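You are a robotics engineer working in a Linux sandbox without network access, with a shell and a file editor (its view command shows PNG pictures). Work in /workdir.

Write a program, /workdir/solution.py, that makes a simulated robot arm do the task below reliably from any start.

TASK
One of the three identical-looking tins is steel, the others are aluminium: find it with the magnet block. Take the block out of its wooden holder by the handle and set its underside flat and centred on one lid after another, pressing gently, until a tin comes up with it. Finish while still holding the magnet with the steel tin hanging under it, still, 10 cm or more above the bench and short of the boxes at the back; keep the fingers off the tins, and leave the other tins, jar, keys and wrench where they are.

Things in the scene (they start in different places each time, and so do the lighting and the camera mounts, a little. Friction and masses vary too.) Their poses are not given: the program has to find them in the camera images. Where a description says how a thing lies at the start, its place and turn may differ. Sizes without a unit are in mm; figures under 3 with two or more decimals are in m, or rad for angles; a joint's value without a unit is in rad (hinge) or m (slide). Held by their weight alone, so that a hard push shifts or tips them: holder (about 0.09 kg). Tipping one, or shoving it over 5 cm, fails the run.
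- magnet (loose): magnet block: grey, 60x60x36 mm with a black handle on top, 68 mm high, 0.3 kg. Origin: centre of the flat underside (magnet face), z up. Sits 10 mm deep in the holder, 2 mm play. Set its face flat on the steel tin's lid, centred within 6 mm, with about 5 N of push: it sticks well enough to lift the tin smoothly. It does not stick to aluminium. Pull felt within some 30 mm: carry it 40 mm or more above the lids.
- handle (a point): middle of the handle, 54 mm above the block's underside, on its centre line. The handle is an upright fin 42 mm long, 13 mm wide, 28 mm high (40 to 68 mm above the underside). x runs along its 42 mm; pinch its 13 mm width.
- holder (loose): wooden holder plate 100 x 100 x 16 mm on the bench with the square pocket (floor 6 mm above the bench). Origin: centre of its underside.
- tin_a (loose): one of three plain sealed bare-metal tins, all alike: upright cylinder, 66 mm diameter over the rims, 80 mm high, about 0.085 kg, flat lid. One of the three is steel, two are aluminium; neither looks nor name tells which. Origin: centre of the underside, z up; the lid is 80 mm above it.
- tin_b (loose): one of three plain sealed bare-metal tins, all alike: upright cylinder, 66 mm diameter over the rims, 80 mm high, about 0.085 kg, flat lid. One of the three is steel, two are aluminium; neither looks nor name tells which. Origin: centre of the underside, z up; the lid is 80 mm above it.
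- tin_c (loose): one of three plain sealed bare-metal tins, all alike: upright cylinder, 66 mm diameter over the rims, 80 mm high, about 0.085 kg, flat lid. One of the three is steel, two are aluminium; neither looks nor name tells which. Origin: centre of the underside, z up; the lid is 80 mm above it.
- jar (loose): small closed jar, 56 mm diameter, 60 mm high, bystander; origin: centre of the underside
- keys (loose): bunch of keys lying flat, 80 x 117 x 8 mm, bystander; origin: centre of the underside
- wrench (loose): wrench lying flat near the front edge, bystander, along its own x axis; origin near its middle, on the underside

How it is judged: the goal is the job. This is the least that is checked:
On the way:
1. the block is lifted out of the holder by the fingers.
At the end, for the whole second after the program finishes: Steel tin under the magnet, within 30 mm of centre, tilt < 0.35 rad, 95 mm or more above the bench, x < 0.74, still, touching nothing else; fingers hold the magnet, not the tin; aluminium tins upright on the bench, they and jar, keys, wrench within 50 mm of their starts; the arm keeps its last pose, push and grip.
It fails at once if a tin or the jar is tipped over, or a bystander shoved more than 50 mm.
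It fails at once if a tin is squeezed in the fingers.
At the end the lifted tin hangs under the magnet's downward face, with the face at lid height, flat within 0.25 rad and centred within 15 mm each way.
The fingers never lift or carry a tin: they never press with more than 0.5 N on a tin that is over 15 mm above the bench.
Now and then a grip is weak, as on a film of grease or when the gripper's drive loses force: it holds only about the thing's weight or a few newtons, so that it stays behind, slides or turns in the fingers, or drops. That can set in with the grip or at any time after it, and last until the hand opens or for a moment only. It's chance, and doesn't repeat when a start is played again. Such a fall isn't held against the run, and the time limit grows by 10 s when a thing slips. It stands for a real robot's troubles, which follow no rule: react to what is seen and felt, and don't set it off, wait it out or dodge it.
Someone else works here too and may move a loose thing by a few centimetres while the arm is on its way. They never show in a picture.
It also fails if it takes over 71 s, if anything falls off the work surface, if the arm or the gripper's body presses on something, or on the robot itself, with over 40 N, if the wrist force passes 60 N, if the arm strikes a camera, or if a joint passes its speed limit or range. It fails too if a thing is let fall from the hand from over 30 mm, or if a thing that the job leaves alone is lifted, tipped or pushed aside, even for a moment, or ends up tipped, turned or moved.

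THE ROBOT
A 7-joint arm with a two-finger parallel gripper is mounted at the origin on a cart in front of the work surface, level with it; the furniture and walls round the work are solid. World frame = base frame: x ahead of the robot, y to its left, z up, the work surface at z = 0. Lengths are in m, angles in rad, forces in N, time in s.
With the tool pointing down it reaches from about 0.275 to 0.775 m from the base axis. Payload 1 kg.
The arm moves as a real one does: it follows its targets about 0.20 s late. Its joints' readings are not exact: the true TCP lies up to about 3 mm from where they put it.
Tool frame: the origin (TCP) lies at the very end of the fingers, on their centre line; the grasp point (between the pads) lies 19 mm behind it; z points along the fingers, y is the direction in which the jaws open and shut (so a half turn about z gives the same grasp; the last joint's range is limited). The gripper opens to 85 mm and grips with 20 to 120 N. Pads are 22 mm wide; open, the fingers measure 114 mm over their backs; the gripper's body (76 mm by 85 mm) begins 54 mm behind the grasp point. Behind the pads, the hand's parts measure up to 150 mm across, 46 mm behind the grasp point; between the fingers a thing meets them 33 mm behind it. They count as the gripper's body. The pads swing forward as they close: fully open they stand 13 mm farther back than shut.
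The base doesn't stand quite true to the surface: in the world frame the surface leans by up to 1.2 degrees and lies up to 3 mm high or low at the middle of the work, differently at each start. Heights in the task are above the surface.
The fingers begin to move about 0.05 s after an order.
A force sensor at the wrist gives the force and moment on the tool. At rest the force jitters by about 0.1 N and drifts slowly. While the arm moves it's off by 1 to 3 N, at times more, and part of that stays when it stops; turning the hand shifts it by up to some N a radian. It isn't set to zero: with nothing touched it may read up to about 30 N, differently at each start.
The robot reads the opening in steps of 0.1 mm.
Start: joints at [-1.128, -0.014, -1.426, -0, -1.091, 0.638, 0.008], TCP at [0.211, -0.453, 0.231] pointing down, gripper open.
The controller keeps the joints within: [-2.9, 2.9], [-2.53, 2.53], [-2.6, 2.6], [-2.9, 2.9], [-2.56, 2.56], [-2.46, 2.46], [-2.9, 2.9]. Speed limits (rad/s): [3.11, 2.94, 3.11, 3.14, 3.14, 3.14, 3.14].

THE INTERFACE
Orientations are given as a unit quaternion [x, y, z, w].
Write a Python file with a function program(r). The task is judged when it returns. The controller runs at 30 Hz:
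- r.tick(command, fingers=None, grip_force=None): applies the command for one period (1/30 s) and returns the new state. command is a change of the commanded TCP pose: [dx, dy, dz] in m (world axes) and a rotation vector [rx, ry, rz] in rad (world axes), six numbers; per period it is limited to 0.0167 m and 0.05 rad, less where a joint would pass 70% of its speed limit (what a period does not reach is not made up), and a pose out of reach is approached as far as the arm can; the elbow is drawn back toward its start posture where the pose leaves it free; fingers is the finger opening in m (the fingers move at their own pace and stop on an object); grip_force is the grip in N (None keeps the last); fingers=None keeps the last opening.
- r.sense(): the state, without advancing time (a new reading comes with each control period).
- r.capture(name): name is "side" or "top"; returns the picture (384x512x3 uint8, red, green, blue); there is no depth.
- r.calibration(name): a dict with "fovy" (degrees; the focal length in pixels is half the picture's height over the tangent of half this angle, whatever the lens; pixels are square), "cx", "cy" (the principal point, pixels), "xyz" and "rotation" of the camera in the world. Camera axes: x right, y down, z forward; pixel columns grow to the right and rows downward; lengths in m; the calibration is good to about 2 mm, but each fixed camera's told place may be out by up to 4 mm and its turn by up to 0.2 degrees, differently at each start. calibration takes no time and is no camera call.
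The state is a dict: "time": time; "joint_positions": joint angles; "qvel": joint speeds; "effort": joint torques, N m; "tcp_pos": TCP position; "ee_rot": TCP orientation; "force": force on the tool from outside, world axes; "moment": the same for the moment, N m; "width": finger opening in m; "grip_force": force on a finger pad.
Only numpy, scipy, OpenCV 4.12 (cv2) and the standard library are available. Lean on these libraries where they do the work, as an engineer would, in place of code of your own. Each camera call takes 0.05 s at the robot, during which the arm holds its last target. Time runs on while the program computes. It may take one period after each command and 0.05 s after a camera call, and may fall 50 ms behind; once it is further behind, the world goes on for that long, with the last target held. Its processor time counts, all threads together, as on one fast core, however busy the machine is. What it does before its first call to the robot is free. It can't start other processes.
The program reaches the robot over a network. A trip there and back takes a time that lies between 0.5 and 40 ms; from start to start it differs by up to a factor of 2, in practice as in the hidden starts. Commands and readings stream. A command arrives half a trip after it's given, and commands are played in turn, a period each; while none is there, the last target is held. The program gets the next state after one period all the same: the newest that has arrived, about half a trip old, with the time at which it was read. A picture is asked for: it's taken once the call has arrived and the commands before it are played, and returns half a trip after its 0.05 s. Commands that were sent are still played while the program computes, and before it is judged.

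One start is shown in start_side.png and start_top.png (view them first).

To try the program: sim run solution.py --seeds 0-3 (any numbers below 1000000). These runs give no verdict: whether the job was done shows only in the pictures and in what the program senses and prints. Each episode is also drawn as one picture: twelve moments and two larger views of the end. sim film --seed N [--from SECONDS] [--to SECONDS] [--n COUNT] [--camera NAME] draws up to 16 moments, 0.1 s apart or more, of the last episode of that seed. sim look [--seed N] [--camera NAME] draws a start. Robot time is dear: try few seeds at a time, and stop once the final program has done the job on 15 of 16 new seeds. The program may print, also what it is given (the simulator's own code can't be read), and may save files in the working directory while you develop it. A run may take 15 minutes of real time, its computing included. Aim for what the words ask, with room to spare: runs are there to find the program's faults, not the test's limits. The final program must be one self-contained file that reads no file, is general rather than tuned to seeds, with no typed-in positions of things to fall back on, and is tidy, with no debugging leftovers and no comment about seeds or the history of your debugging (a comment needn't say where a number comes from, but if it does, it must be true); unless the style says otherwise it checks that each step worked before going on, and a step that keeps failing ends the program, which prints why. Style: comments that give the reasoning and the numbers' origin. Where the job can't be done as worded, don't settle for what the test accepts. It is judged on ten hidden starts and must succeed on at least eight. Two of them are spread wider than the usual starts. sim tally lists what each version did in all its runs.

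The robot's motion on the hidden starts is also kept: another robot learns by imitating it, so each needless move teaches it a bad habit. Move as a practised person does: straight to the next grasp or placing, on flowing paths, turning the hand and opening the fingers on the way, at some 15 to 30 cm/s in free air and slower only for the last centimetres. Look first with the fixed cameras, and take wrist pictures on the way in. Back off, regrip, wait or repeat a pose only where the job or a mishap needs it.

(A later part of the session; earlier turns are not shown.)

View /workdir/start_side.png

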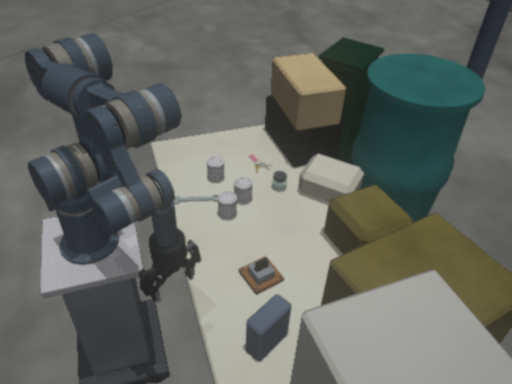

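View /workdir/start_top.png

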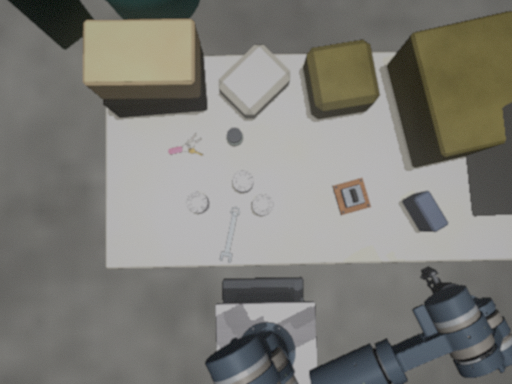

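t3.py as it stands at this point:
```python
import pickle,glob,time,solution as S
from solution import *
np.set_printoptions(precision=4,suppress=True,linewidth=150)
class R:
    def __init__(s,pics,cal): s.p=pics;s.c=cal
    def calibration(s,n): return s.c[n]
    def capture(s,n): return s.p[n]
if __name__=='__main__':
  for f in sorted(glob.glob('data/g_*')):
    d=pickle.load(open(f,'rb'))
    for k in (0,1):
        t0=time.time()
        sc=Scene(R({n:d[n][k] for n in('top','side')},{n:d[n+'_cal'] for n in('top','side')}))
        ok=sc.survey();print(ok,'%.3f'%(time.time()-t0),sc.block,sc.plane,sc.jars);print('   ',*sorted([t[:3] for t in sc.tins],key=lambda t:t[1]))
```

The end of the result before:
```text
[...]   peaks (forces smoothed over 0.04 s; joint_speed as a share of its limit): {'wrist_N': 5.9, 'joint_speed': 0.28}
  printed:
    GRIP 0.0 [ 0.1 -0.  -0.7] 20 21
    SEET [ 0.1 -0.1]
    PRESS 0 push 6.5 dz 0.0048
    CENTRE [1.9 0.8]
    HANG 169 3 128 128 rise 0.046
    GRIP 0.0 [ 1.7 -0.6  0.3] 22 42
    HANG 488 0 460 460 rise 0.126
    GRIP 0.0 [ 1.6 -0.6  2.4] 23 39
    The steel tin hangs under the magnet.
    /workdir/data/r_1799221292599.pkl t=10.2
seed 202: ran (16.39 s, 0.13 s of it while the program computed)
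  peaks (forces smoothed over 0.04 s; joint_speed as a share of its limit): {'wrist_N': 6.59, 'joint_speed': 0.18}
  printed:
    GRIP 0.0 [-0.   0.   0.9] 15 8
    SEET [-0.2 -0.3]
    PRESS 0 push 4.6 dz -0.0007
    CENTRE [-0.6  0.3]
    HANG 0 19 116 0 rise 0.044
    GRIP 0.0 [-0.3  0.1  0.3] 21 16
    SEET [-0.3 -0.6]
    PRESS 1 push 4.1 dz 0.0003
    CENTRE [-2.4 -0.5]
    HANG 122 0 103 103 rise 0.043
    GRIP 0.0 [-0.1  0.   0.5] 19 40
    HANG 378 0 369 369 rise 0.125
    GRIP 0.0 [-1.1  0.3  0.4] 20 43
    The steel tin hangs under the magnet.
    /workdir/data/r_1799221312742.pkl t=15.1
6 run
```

```bash
cd /workdir; cp solution.py sol_debug.py; python3 - <<'E'
import re
s=open('solution.py').read()
s=''.join(l for l in s.splitlines(True) if not re.search(r'DBG|print\("(SEEB|SEET|PINCH|GRIP|PRESS|CENTRE|HANG|TRACK)"',l))
open('solution.py','w').write(s)
E
cat -n solution.py | sed -n 1,470p
```

```text
     1	"""Find the steel tin with the magnet block and hold it up.
     2	
     3	Both fixed cameras survey the bench before the arm moves. From then on the arm hides its
     4	work from the top camera, so the side camera checks each target on the way in and each
     5	result on the way out. Heights are finished by touch. Units: m, rad, N, s.
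     6	A pose is [x, y, z, yaw] of a thing's origin.
     7	"""
     8	from collections import deque, namedtuple
     9	
    10	import cv2
    11	import numpy as np
    12	from scipy.optimize import least_squares
    13	from scipy.spatial.transform import Rotation
    14	
    15	RATE = 30
    16	UP = np.array([0.0, 0.0, 1.0])
    17	
    18	# Sizes from the task description.
    19	TIN_RADIUS, TIN_HEIGHT = 0.033, 0.080
    20	JAR_RADIUS, JAR_HEIGHT = 0.028, 0.060
    21	POCKET_FLOOR, POCKET_PLAY = 0.006, 0.002
    22	HANDLE_TOP = 0.068
    23	CENTRED = 0.006             # how near the lid's centre the block is to be set
    24	
    25	GRASP_HEIGHT = 0.046        # fingertips over the block's face: 6 mm above the handle's foot
    26	OPENING = 0.040             # 13 mm clear on each side of the handle
    27	GRIP = 24.0                 # ample for 4 N, and the pads push down as they squeeze (22 N at 80 N)
    28	CARRY_GAP = 0.060           # over the lids: the 40 mm asked, and room to see under the block
    29	SHOW_HEIGHT = 0.125         # tin over the bench at the end: the 100 mm asked, and a margin
    30	SHOW_MAX_X = 0.68           # a tin's radius and a margin short of the 0.74 limit
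    31	PRESS = 5.0
    32	CREEP = 0.004               # contact is stiff and the arm 0.2 s late: 8 mm/s overshot to 14 N
    33	CREEP_FROM = 0.004          # about the error in a lid's height as the cameras give it
    34	PAD_GIVE = 0.0010           # measured: lids are met this much early, once the pads have sprung
    35	MOVED = 0.005               # a larger shift between two pictures is more than their noise
    36	SLIPPED = 0.005             # the same for the block in the fingers, seen while the arm moves
    37	LOOK_AROUND = 0.07          # how far a thing may have been moved: "a few centimetres"
    38	OVERLAP = 0.35              # s by which one stroke runs into the next
    39	TRIES = 4
    40	
    41	
    42	class Failure(Exception):
    43	    """A step keeps failing; the message says which."""
    44	
    45	
    46	class BlockLost(Exception):
    47	    """The handle has left the fingers."""
    48	
    49	
    50	# ---------------------------------------------------------------- shapes
    51	
    52	def box(length, width, z0, z1):
    53	    return np.array([[x * length / 2, y * width / 2, z]
    54	                     for x in (-1, 1) for y in (-1, 1) for z in (z0, z1)])
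    55	
    56	
    57	def cylinder(radius, z0, z1):
    58	    a = np.linspace(0, 2 * np.pi, 24, endpoint=False)
    59	    return np.array([[radius * np.cos(t), radius * np.sin(t), z] for t in a for z in (z0, z1)])
    60	
    61	
    62	def posed(points, pose):
    63	    c, s = np.cos(pose[3]), np.sin(pose[3])
    64	    return points @ np.array([[c, s, 0], [-s, c, 0], [0, 0, 1]]) + pose[:3]
    65	
    66	
    67	def flat_distance(a, b):
    68	    return float(np.hypot(a[0] - b[0], a[1] - b[1]))
    69	
    70	
    71	TIN_SOLID = cylinder(TIN_RADIUS - 0.0012, 0.0005, TIN_HEIGHT - 0.0005)   # as its outline measures
    72	LID_SOLID = cylinder(TIN_RADIUS, TIN_HEIGHT, TIN_HEIGHT)
    73	JAR_SOLID = cylinder(JAR_RADIUS, 0, JAR_HEIGHT)
    74	BLOCK_SOLID = box(0.060, 0.060, 0, 0.036)
    75	HANDLE_SOLID = box(0.042, 0.013, 0.036, HANDLE_TOP)
    76	
    77	# What the cameras look for: a convex solid, its material, and the solids that cover part of it.
    78	Model = namedtuple("Model", "solid material covers patchy")
    79	TIN = Model(TIN_SOLID, "metal", [], 0.15)
    80	TIN_WALL = TIN._replace(covers=[LID_SOLID])                     # for when lids burn out to white
    81	HANGING_TIN = Model(TIN_SOLID - UP * TIN_HEIGHT, "metal", [BLOCK_SOLID], 0.15)
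    82	BLOCK = Model(box(0.057, 0.057, 0.0015, 0.0345), "metal", [HANDLE_SOLID], 0.35)
    83	# The holder's outline is much the clearer, so it stands for the block seated in it.
    84	HOLDER = Model(box(0.098, 0.098, -POCKET_FLOOR, 0.010), "wood", [BLOCK_SOLID, HANDLE_SOLID], 1.0)
    85	
    86	# Fingers and gripper body about the TCP, generously: only used to mask them in pictures.
    87	HAND_SOLIDS = [box(0.030, 0.070, 0, 0.06), box(0.09, 0.15, 0.05, 0.30)]
    88	# The part of the bench that the arm can work on.
    89	WORK_AREA = box(0.44, 1.04, 0, 0) + [0.52, 0, 0]
    90	
    91	def middle_of(model, pose):
    92	    return pose[:3] + UP * model.solid[:, 2].mean()
    93	
    94	
    95	# ---------------------------------------------------------------- vision
    96	
    97	# Freedoms of a fit, scaled so that one unit moves an outline by about half a pixel.
    98	SLIDE = np.array([[0.002, 0, 0, 0], [0, 0.002, 0, 0]])
    99	SLIDE_AND_TURN = np.vstack([SLIDE, [0, 0, 0, 0.05]])
   100	MIN_OUTLINE = 12            # pixels of outline, of 60 to 90, below which a fit means nothing
   101	NOTHING_HIDDEN = np.zeros((384, 512), bool)
   102	
   103	
   104	class Camera:
   105	    """A pinhole camera; straight edges show no distortion worth correcting."""
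   106	    SHAPE = (384, 512)
   107	
   108	    def __init__(self, calibration):
   109	        self.eye = np.array(calibration["xyz"], float)
   110	        self.axes = Rotation.from_quat(calibration["rotation"]).as_matrix()
   111	        self.focal = self.SHAPE[0] / 2 / np.tan(np.radians(calibration["fovy"]) / 2)
   112	        self.centre = np.array([calibration["cx"], calibration["cy"]])
   113	        self.work = self.mask([WORK_AREA])
   114	        self.metal_hue = 0.028              # half the palest tin's, until the tins' own is known
   115	
   116	    def corrected(self, error):
   117	        """Place and axes after a shift error[:3] and a turn error[3:]."""
   118	        return self.eye + error[:3], cv2.Rodrigues(error[3:])[0] @ self.axes
   119	
   120	    def project(self, points, mount=None):
   121	        eye, axes = mount or (self.eye, self.axes)
   122	        p = (points - eye) @ axes
   123	        return p[..., :2] / p[..., 2:] * self.focal + self.centre
   124	
   125	    def point(self, pixel, z):
   126	        """Where the ray through a pixel is at height z."""
   127	        ray = self.axes @ np.append((pixel - self.centre) / self.focal, 1)
   128	        return self.eye + ray * (z - self.eye[2]) / ray[2]
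   129	
   130	    def mask(self, solids, grow=0):
   131	        """Silhouette of convex solids, grown (or shrunk) by some pixels."""
   132	        mask = np.zeros(self.SHAPE, np.uint8)
   133	        for solid in solids:
   134	            corners = np.round(self.project(solid) * 16).astype(np.int32)
   135	            cv2.fillConvexPoly(mask, cv2.convexHull(corners), 1, shift=4)
   136	        if grow:
   137	            change = cv2.dilate if grow > 0 else cv2.erode
   138	            mask = change(mask, np.ones((3, 3), np.uint8), iterations=abs(grow))
   139	        return mask > 0
   140	
   141	
   142	class Picture:
   143	    """One picture as brightness and hue, both relative to the bench.
   144	
   145	    The lids are as bright as the cream bench, but bluer. Hue, the ratio of blue to red and
   146	    green, tells them apart, and shadows hardly show in it. As measured it is 0 for the bench,
   147	    0.05 to 0.12 for a tin from the side, more for the block, and about -0.4 for the holder.
   148	    """
   149	    PROBE = np.arange(-2.5, 2.6, 0.5)       # pixels across an outline, from inside to outside
   150	    BLUR = 0.45                             # pixels, the scale of an edge's S-shaped profile
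   151	    WOOD_HUE = -0.18
   152	
   153	    def __init__(self, camera, rgb):
   154	        self.camera = camera
   155	        red, green, blue = cv2.split(rgb.astype(np.float32))
   156	        light = (red + green) / 2 + 1
   157	        ratio = (blue + 1) / light
   158	        lights, ratios = light[camera.work][::7], ratio[camera.work][::7]
   159	        bench = np.percentile(lights, 70)
   160	        self.light = light / bench
   161	        self.hue = ratio - np.median(ratios[np.abs(lights / bench - 1) < 0.1])
   162	        # Wood is redder than the bench as well; counting that in keeps it apart under glare.
   163	        red_over_green = (red - green) / light
   164	        redness = red_over_green - np.median(red_over_green[camera.work][::7])
   165	        self.hues = {"metal": self.hue, "wood": self.hue - redness}
   166	        self.classify()
   167	
   168	    def classify(self):
   169	        self.shows = {material: self.is_made_of(material, cv2.GaussianBlur(hue, (3, 3), 0.7))
   170	                      for material, hue in self.hues.items()}
   171	
   172	    def is_made_of(self, material, hue):
   173	        return hue > self.camera.metal_hue if material == "metal" else hue < self.WOOD_HUE
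   174	
   175	    def gaps(self, region):
   176	        """How many pixels of a region show something other than metal."""
   177	        return int((~self.shows["metal"][region]).sum())
   178	
   179	    def edges(self, model, pose, hidden):
   180	        """Find the model's outline close to where the pose puts it.
   181	
   182	        Returns the model's points, the pixels where they were found, and the outward
   183	        normals. Stretches that are hidden, or that lie against the same material, drop out.
   184	        """
   185	        corners = self.camera.project(posed(model.solid, pose))
   186	        ring = cv2.convexHull(corners.astype(np.float32), returnPoints=False)[:, 0]
   187	        ring = np.append(ring, ring[0])
   188	        sides = np.diff(corners[ring], axis=0)
   189	        lengths = np.linalg.norm(sides, axis=1)
   190	        along = np.append(0, np.cumsum(lengths))
   191	        spots = np.arange(0.5, along[-1], 1.0)
   192	        points = np.column_stack([np.interp(spots, along, c) for c in model.solid[ring].T])
   193	        side = np.searchsorted(along, spots) - 1
   194	        normals = sides[side][:, ::-1] * [1, -1] / lengths[side, None]
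   195	        pixels = self.camera.project(posed(points, pose))
   196	
   197	        probes = (pixels[:, None] + self.PROBE[:, None] * normals[:, None]).astype(np.float32)
   198	        hue, light, covered = (cv2.remap(image, probes, None, cv2.INTER_LINEAR)
   199	                               for image in (self.hues[model.material], self.light, hidden.view(np.uint8)))
   200	        inner, outer = hue[:, :2].mean(1), hue[:, -2:].mean(1)
   201	        good = (self.is_made_of(model.material, inner) & ~self.is_made_of(model.material, outer)
   202	                & (np.abs(inner - outer) > self.camera.metal_hue)
   203	                & ~covered.any(1) & (light.min(1) > 0.1))           # black has no steady hue
   204	        share = (hue[good] - outer[good, None]) / (inner - outer)[good, None]
   205	        offset = 0.5 * share.clip(-0.2, 1.2).sum(1) - 2.75
   206	        # A blurred pixel takes its hue from the brighter side, which displaces the edge.
   207	        offset += self.BLUR * np.log(light[good, -3:].mean(1) / light[good, :3].mean(1))
   208	        return points[good], pixels[good] + offset[:, None] * normals[good], normals[good]
   209	
   210	    def body(self, model, pose, grow=0):
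   211	        """The pixels that should show the model's own material."""
   212	        return (self.camera.mask([posed(model.solid, pose)], grow)
   213	                & ~self.camera.mask([posed(cover, pose) for cover in model.covers], -grow))
   214	
   215	    def misfit(self, edges, pose):
   216	        points, pixels, normals = edges
   217	        return ((self.camera.project(posed(points, pose)) - pixels) * normals).sum(1)
   218	
   219	    def support(self, model, pose, hidden):
   220	        """The normals of the stretches of outline that the picture bears out."""
   221	        edges = self.edges(model, pose, hidden)
   222	        return edges[2][np.abs(self.misfit(edges, pose)) < 0.8]
   223	
   224	    def fit(self, model, pose, freedoms, hidden):
   225	        """Refine a pose along the given freedoms; None if the model isn't there."""
   226	        for _ in range(4):
   227	            edges = self.edges(model, pose, hidden)
   228	            if len(edges[0]) < MIN_OUTLINE:
   229	                return None
   230	            # The weak pull toward no change holds whatever the visible edges leave open.
   231	            step = least_squares(
   232	                lambda s: np.append(self.misfit(edges, pose + s @ freedoms), 0.1 * s),
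   233	                np.zeros(len(freedoms)), loss="soft_l1", f_scale=0.4, ftol=1e-2).x
   234	            pose = pose + step @ freedoms
   235	            if np.abs(step).max() < 0.4:
   236	                break
   237	        if (np.abs(self.misfit(edges, pose)) < 0.8).sum() < MIN_OUTLINE:
   238	            return None
   239	        body = self.body(model, pose, -1) & ~hidden
   240	        return pose if self.gaps(body) <= model.patchy * body.sum() else None
   241	
   242	    def search(self, model, pose, hidden, reach, turns=(0.0,)):
   243	        """The pose, to a pixel, whose silhouette fits best within reach at the same height."""
   244	        middle = middle_of(model, pose)
   245	        pixel = self.camera.project(middle)
   246	        slack = int(reach * self.camera.focal / np.linalg.norm(middle - self.camera.eye)) + 1
   247	        size = 57                           # pixels, enough for the holder in either camera
   248	
   249	        def patch(image, margin):
   250	            return cv2.getRectSubPix(image, (size + 2 * margin,) * 2, tuple(np.round(pixel)),
   251	                                     patchType=cv2.CV_32F)
   252	
   253	        visible = 1 - patch(hidden.view(np.uint8), slack)
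   254	        same = patch(self.shows[model.material].view(np.uint8), slack) * visible
   255	        # Whatever may stand in front looks like metal, so only the rest refutes a place.
   256	        bare = (visible - same) * (1 - patch(self.shows["metal"].view(np.uint8), slack))
   257	        shifts = np.mgrid[-slack:slack + 1, -slack:slack + 1]
   258	        options = []
   259	        for turn in turns:
   260	            turned = pose + [0, 0, 0, turn]
   261	            inside = patch(self.body(model, turned).view(np.uint8), 0)
   262	            whole = patch(self.camera.mask([posed(s, turned) for s in [model.solid] + model.covers])
   263	                          .view(np.uint8), 0)
   264	            rim = cv2.dilate(whole, np.ones((5, 5))) - whole
   265	            # A tie goes to the place where the thing was last seen.
   266	            score = (cv2.matchTemplate(same - 3 * bare, inside, cv2.TM_CCORR)
   267	                     + cv2.matchTemplate(bare, rim, cv2.TM_CCORR)
   268	                     - 0.5 * np.hypot(*shifts) - 10 * abs(turn))
   269	            _, best, _, at = cv2.minMaxLoc(score)
   270	            options.append((best, turn, at))
   271	        _, turn, at = max(options)
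   272	        place = self.camera.point(pixel + at - slack, middle[2])
   273	        return np.array([place[0], place[1], pose[2], pose[3] + turn])
   274	
   275	    def handle_shade(self, block):
   276	        """Brightness where this pose puts the handle, over that of the block's top."""
   277	        handle = self.camera.mask([posed(HANDLE_SOLID, block)])
   278	        around = self.camera.mask([posed(BLOCK_SOLID[1::2], block)]) & ~handle
   279	        return self.light[handle].mean() / self.light[around].mean()
   280	
   281	    def rims(self, image, faint, radius, height):
   282	        """From above: for each pixel, the share of a circle round it across which `image` falls.
   283	
   284	        Slopes well over `faint` a pixel all count alike, so no one strong edge makes a circle.
   285	        """
   286	        size = radius * self.camera.focal / (self.camera.eye[2] - height)
   287	        y, x = np.mgrid[-14:15, -14:15]
   288	        ring = np.exp(-(np.hypot(x, y) - size) ** 2)
   289	        ring /= ring.sum() * size
   290	        dx, dy = (cv2.Sobel(image, cv2.CV_32F, i, 1 - i, scale=1 / (8 * faint)) for i in (1, 0))
   291	        slope = np.sqrt(dx * dx + dy * dy + 1)
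   292	        return -cv2.filter2D(dx / slope, -1, ring * x) - cv2.filter2D(dy / slope, -1, ring * y)
   293	
   294	    def speckles(self):
   295	        """From above: for each pixel, how much a lid's ring of dark specks stands out round it."""
   296	        specks = cv2.morphologyEx(cv2.GaussianBlur(self.light, (3, 3), 0.6), cv2.MORPH_BLACKHAT, np.ones((7, 7)))
   297	        size = TIN_RADIUS * self.camera.focal / (self.camera.eye[2] - TIN_HEIGHT)
   298	        radius = np.hypot(*np.mgrid[-18:19, -18:19]) / size
   299	        ring, plain = (radius > 0.5) & (radius < 1), (radius < 0.3) | (np.abs(radius - 1.5) < 0.15)
   300	        return cv2.filter2D(np.minimum(specks / 0.04, 1), -1, ring / ring.sum() - plain / plain.sum())
   301	
   302	    def handles(self):
   303	        """From above: pixel and yaw of the few most handle-like dark bars."""
   304	        left, top, width, height = cv2.boundingRect(self.camera.work.view(np.uint8))
   305	        window = np.s_[max(top - 12, 0):top + height + 12, max(left - 12, 0):left + width + 12]
   306	        shade = np.log(self.light[window] + 0.1)
   307	        scale = (self.camera.eye[2] - HANDLE_TOP) / self.camera.focal
   308	        offsets = np.stack(np.mgrid[-11:12, -11:12][::-1], -1) * scale @ self.camera.axes[:2, :2].T
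   309	        yaws = np.arange(12) * np.pi / 12
   310	        scores = []
   311	        for yaw in yaws:
   312	            along, across = (offsets @ axis for axis in ([np.cos(yaw), np.sin(yaw)],
   313	                                                         [-np.sin(yaw), np.cos(yaw)]))
   314	            strips = [(np.abs(along) < 0.020) & (np.abs(across - aside) < 0.006)
   315	                      for aside in (0, -0.020, 0.020)]
   316	            bar, *flanks = (cv2.filter2D(shade, -1, strip / strip.sum()) for strip in strips)
   317	            scores.append(np.minimum(*flanks) - bar)        # darker than both flanks: not an edge
   318	        best, turn = np.zeros((2, *Camera.SHAPE), np.float32)
   319	        best[window], turn[window] = np.max(scores, 0), yaws[np.argmax(scores, 0)]
   320	        return [(pixel, float(turn[round(pixel[1]), round(pixel[0])]))
   321	                for _, pixel in peaks(best * self.camera.work, 8)]
   322	
   323	
   324	def peaks(score, count):
   325	    """Value and sub-pixel place of the highest peaks, about a tin's width apart or more."""
   326	    left, found = score.copy(), []
   327	    for _ in range(count):
   328	        _, value, _, (u, v) = cv2.minMaxLoc(left)
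   329	        if value <= 0:
   330	            break
   331	        near = cv2.getRectSubPix(score, (3, 3), (u, v))
   332	        shift = [(a - c) / (2 * min(a - 2 * b + c, -1e-9)) for a, b, c in (near[1], near[:, 1])]
   333	        found.append((value, np.array([u, v]) + np.clip(shift, -0.5, 0.5)))
   334	        cv2.circle(left, (u, v), 19, 0, -1)
   335	    return found
   336	
   337	
   338	class Scene:
   339	    """Where the block, the tins and the jar are, and the cameras that see them."""
   340	
   341	    def __init__(self, robot):
   342	        self.robot = robot
   343	        self.cameras = {name: Camera(robot.calibration(name)) for name in ("top", "side")}
   344	        self.plane = np.zeros(3)            # bench: height at mid-reach, slopes along x and y
   345	        self.tins, self.jar = [], None
   346	        self.tin_model = TIN
   347	        self.backdrop = NOTHING_HIDDEN
   348	        self.block, self.block_model = None, HOLDER
   349	
   350	    def picture(self, name):
   351	        return Picture(self.cameras[name], self.robot.capture(name))
   352	
   353	    def bench(self, at, plane=None):
   354	        return float((self.plane if plane is None else plane) @ [1, at[0] - 0.5, at[1]])
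   355	
   356	    def standing(self, camera, pixel, height, yaw=0.0):
   357	        """Pose on the bench of a thing whose point at this height shows at this pixel."""
   358	        z = self.bench(camera.point(pixel, height))
   359	        return np.append(camera.point(pixel, z + height)[:2], [z, yaw])
   360	
   361	    def clutter(self, but=None):
   362	        """The solids of the jar and of the tins, leaving one tin out."""
   363	        tins = [posed(TIN_SOLID, tin) for i, tin in enumerate(self.tins) if i != but]
   364	        return tins + [posed(JAR_SOLID, self.jar)]
   365	
   366	    def white_lids(self, but=None):
   367	        """The part of a side picture where a standing tin's lid may pass for bench."""
   368	        return self.cameras["side"].mask([posed(cover, tin) for i, tin in enumerate(self.tins)
   369	                                          for cover in self.tin_model.covers if i != but], 1)
   370	
   371	    def hidden(self, solids):
   372	        """The part of a side picture that says nothing: these solids and the backdrop."""
   373	        return self.cameras["side"].mask(solids) | self.backdrop
   374	
   375	    def find_holder(self, top):
   376	        """The seated block's pose: from above, a ring of wood with a block-sized hole."""
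   377	        wood = top.shows["wood"] & top.camera.work
   378	        contours, links = cv2.findContours(wood.view(np.uint8), cv2.RETR_CCOMP, cv2.CHAIN_APPROX_NONE)
   379	        for contour, link in zip(contours, links[0] if contours else []):
   380	            if link[3] < 0 or not 200 < cv2.contourArea(contour) < 700:     # the block: 400 pixels
   381	                continue
   382	            rim = np.array([top.camera.point(pixel, 0.03)[:2] for pixel in contour[:, 0]], np.float32)
   383	            middle, _, angle = cv2.minAreaRect(rim)
   384	            pose = np.array([*middle, self.bench(middle) + POCKET_FLOOR, np.radians(angle)])
   385	            pose = top.search(HOLDER, pose, NOTHING_HIDDEN, 0.01)
   386	            pose = top.fit(HOLDER, pose, SLIDE_AND_TURN, NOTHING_HIDDEN)
   387	            if pose is not None:            # the square leaves a quarter turn open; the handle settles it
   388	                return min((pose, pose - [0, 0, 0, np.pi / 2]), key=top.handle_shade)
   389	        return None
   390	
   391	    def find_tins(self, top, side):
   392	        """Up to three tins: round rims from above that are tin-shaped metal from the side.
   393	
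   394	        In strong light the top camera sees bench and lids alike as white, and only part of
   395	        each rim is left; the side camera always has the tins' walls to go by.
   396	        """
   397	        walls = cv2.GaussianBlur(side.hue, (3, 3), 0.7)
   398	        walls *= walls < 0.2                                        # the arm is bluer still
   399	        walls = cv2.erode(walls, cv2.getStructuringElement(cv2.MORPH_ELLIPSE, (11, 9)))
   400	        walls = cv2.dilate(walls, np.ones((7, 7)))                  # the cameras' disagreement
   401	        corners = WORK_AREA[::2]
   402	        warp = cv2.getPerspectiveTransform(
   403	            side.camera.project(corners + UP * TIN_HEIGHT / 3).astype(np.float32),
   404	            top.camera.project(corners + UP * TIN_HEIGHT).astype(np.float32))
   405	        walled = cv2.warpPerspective(walls, warp, Camera.SHAPE[::-1]) > 0.015
   406	        free = top.camera.work & ~top.camera.mask([posed(BLOCK_SOLID, self.block),
   407	                                                   posed(JAR_SOLID, self.jar)], 6)
   408	        rims = (top.rims(top.hue, 0.012, TIN_RADIUS, TIN_HEIGHT)
   409	                + 0.7 * top.rims(top.light, 0.04, TIN_RADIUS, TIN_HEIGHT))
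   410	        options = []
   411	        for rim, (u, v) in peaks((rims + top.speckles()) * (walled & free), 10):
   412	            # The specks lean toward the dark wall, so the rim alone has the last word.
   413	            near = np.s_[round(v) - 2:round(v) + 3, round(u) - 2:round(u) + 3]
   414	            pixel = np.array([round(u), round(v)]) - 2 + peaks(rims[near] + 2, 1)[0][1]
   415	            tin = self.standing(top.camera, pixel, TIN_HEIGHT)
   416	            seen = side.fit(TIN_WALL, side.search(TIN_WALL, tin, NOTHING_HIDDEN, 0.012), SLIDE, NOTHING_HIDDEN)
   417	            if seen is not None and flat_distance(seen, tin) < 0.028:   # up to 18 mm seen on true tins
   418	                options.append((rim * len(side.support(TIN, seen, NOTHING_HIDDEN)), tin))
   419	        return [tin for merit, tin in sorted(options, key=lambda option: -option[0])[:3] if merit > 18]
   420	
   421	    def refine_from_above(self, top, tin):
   422	        """A tin's pose by its whole outline if that shows in hue, else None."""
   423	        hue = np.median(top.hue[top.camera.mask([posed(TIN_SOLID, tin)], -2)])
   424	        if hue < 0.03:
   425	            return None
   426	        top.camera.metal_hue = hue / 2
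   427	        top.classify()
   428	        return top.fit(TIN, top.search(TIN, tin, NOTHING_HIDDEN, 0.01), SLIDE, NOTHING_HIDDEN)
   429	
   430	    def survey(self):
   431	        """Find everything while the arm is out of view; False if something is missing."""
   432	        top, side = self.picture("top"), self.picture("side")
   433	        self.block = self.find_holder(top)
   434	        if self.block is None:
   435	            return False
   436	        # The jar is known by its dark lid, a little narrower than its body.
   437	        lids = top.rims(-top.light, 0.04, 0.9 * JAR_RADIUS, JAR_HEIGHT)
   438	        lids *= top.camera.work & ~top.camera.mask([posed(HOLDER.solid, self.block)])
   439	        self.jar = self.standing(top.camera, peaks(lids, 1)[0][1], JAR_HEIGHT)
   440	        self.tins = self.find_tins(top, side)
   441	        if len(self.tins) < 3:
   442	            return False
   443	        wall_hue = np.median([np.median(side.hue[side.body(TIN_WALL, tin, -2)]) for tin in self.tins])
   444	        lid_hue = min(np.median(side.hue[side.camera.mask([posed(LID_SOLID, tin)], -1)]) for tin in self.tins)
   445	        # Well under half the tins' hue, which the arm's shadow and glare on the lens will weaken,
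   446	        # but over the mottling of an overexposed bench.
   447	        side.camera.metal_hue = max(0.3 * wall_hue, 0.022)
   448	        side.classify()
   449	        self.tin_model = TIN if lid_hue > 1.6 * side.camera.metal_hue else TIN_WALL
   450	
   451	        # A sighting: camera, thing, a point of the thing as that camera places it, and the
   452	        # directions in the picture in which it is pinned down, one for each pixel of outline.
   453	        sightings = [(0, 0, self.block[:3], top.support(HOLDER, self.block, NOTHING_HIDDEN))]
   454	        for index, tin in enumerate(self.tins):
   455	            seen = self.refine_from_above(top, tin)
   456	            if seen is None:                # a part of a rim is worth about 16 pixels
   457	                sightings.append((0, 1 + index, tin[:3] + UP * TIN_HEIGHT, np.tile(np.eye(2), (8, 1))))
   458	            else:
   459	                sightings.append((0, 1 + index, middle_of(TIN, seen), top.support(TIN, seen, NOTHING_HIDDEN)))
   460	        for index, (model, pose) in enumerate([(HOLDER, self.block)]
   461	                                              + [(self.tin_model, tin) for tin in self.tins]):
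   462	            seen = side.fit(model, side.search(model, pose, NOTHING_HIDDEN, 0.012), SLIDE, NOTHING_HIDDEN)
   463	            if seen is not None:
   464	                sightings.append((1, index, middle_of(model, seen), side.support(model, seen, NOTHING_HIDDEN)))
   465	        self.reconcile(sightings)
   466	        # Floor, boxes and wrench pass for metal too: outlines against them are not to be trusted.
   467	        things = self.clutter() + [posed(solid, self.block) for solid in HOLDER.covers]
   468	        metal = side.is_made_of("metal", cv2.blur(side.hue, (5, 5)))
   469	        metal &= ~side.camera.mask(things, 3)
   470	        self.backdrop = cv2.morphologyEx(metal.view(np.uint8), cv2.MORPH_CLOSE, np.ones((1, 31))) > 0
```

```bash
cd /workdir; cat > t17.py <<'E'
from t3 import *
o=[]
for i,f in enumerate(sorted(glob.glob('data/g_*'))):
    d=pickle.load(open(f,'rb'));sc=Scene(R({n:d[n][0] for n in('top','side')},{n:d[n+'_cal'] for n in('top','side')}));sc.survey();c=sc.cameras['side']
    for t in sc.tins:
        m=c.mask([posed(TIN_SOLID,t)],2);o.append((round(sc.backdrop[m].mean(),2),i,t[:2].round(2)))
    
print(sorted(o,key=lambda x:-x[0])[:14]);P=np.array([x[2] for x in o]);print(P.min(0),P.max(0))
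A=[]
for f in sorted(glob.glob('data/r_*')):
    if f<'data/r_1799220500': continue
    d=pickle.load(open(f,'rb'));L=d['log']
    if not L: continue
    F=np.array([l[2]['force'][2] for l in L]);K=[k for k in range(len(L)) if abs(L[k][0][2]-.0005)<1e-7]
    for k in K:
        j=k-1
        while abs(L[j][0][2]+CREEP/30)<1e-7:j-=1
        A.append((k==K[-1],k-j,np.median(F[k-9:k-3])-np.median(F[j-45:j-5]),np.median(F[k-9:k-3])-np.median(F[j+3:j+9])))
for a in sorted(A):print(a[0],a[1],'%.2f %.2f'%a[2:],end=' | ')
E
python3 t17.py; cat > inj_far.py <<'E'

Job.next_tin=lambda j: j.steel if j.steel is not None else min(range(3),key=lambda i:(j.presses[i],-j.scene.tins[i][1]))
E
cat sol_debug.py inj_far.py rec.py > dev.py; sim run dev.py --seeds 140,20 | grep -v "drawn\|GRIP"
```

```text
[(np.float64(0.32), 29, array([0.55, 0.44])), (np.float64(0.24), 57, array([0.45, 0.44])), (np.float64(0.22), 49, array([0.57, 0.42])), (np.float64(0.18), 10, array([0.51, 0.41])), (np.float64(0.15), 21, array([0.54, 0.42])), (np.float64(0.07), 24, array([0.4 , 0.15])), (np.float64(0.07), 47, array([0.42, 0.4 ])), (np.float64(0.05), 5, array([0.58, 0.38])), (np.float64(0.05), 54, array([0.45, 0.41])), (np.float64(0.04), 37, array([0.38, 0.23])), (np.float64(0.02), 30, array([ 0.44, -0.08])), (np.float64(0.02), 30, array([0.6 , 0.38])), (np.float64(0.02), 37, array([0.45, 0.4 ])), (np.float64(0.02), 50, array([0.36, 0.39]))]
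[ 0.36 -0.17] [0.68 0.44]
False 7 -0.46 -2.21 | False 26 -0.04 0.45 | False 27 -0.23 0.09 | False 28 0.04 -0.07 | False 32 -0.12 0.08 | False 32 -0.01 -0.17 | False 33 -0.20 -0.12 | False 34 -0.29 -0.29 | False 36 0.25 -0.12 | False 38 -0.07 0.20 | False 39 -0.28 0.09 | False 43 -0.48 -0.09 | False 44 -0.21 0.20 | False 44 -0.14 0.17 | False 44 -0.05 0.08 | False 44 -0.02 0.09 | False 46 -0.13 0.15 | False 49 -0.21 0.36 | False 49 -0.03 0.08 | True 8 -0.39 0.45 | True 28 -0.96 -0.72 | True 28 -0.66 -1.27 | True 32 -1.45 -1.85 | True 32 -0.39 -1.14 | True 33 -0.61 -1.40 | True 33 -0.51 -1.38 | True 34 -0.85 -1.71 | True 34 -0.81 -1.45 | True 36 -0.77 -1.78 | True 39 -0.60 -1.63 | True 39 -0.56 -1.70 | True 40 -1.13 -1.47 | True 43 -0.59 -1.43 | True 45 -1.03 -1.69 | True 51 -1.00 -1.47 | seed 140: ran (13.3 s, 0.11 s of it while the program computed)
  peaks (forces smoothed over 0.04 s; joint_speed as a share of its limit): {'wrist_N': 9.29, 'joint_speed': 0.23}; upsets: ['tin_a was moved 17 mm at 6.3 s']
  printed:
    SEEB [-0.2  0.   0.  -2.8]
    PINCH 0.0 [ -0.7   0.5 -48.5   0. ]
    SEET [0.2 0.1]
    PRESS 2 push 7.7 dz 0.0014
    CENTRE [-0.1  0.7]
    HANG 114 0 95 95 rise 0.044
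    HANG 339 0 337 337 rise 0.125
    The steel tin hangs under the magnet.
    /workdir/data/r_1799221481957.pkl t=12.0
seed 20: ran (19.02 s, 0.09 s of it while the program computed)
  peaks (forces smoothed over 0.04 s; joint_speed as a share of its limit): {'wrist_N': 10.52, 'joint_speed': 0.21}; upsets: ['tin_a was moved 26 mm at 2.0 s']
  printed:
    SEEB [ 0.2 -0.1  0.   8.7]
    TRACK 0 [-21.7  15. ]
    PINCH -2.6 [ -0.6  -2.1 -48.5   0. ]
    SEET [ 0.2 -0.1]
    PRESS 2 push 8.4 dz 0.0014
    CENTRE [0.2 0.1]
    HANG 0 0 101 0 rise 0.048
    SEET [-0.3 -0.4]
    PRESS 1 push 5.9 dz -0.0008
    CENTRE [-0.6  0.2]
    HANG 126 0 102 102 rise 0.045
    HANG 378 0 371 371 rise 0.125
    The steel tin hangs under the magnet.
    /workdir/data/r_1799221497867.pkl t=17.7
2 run
```

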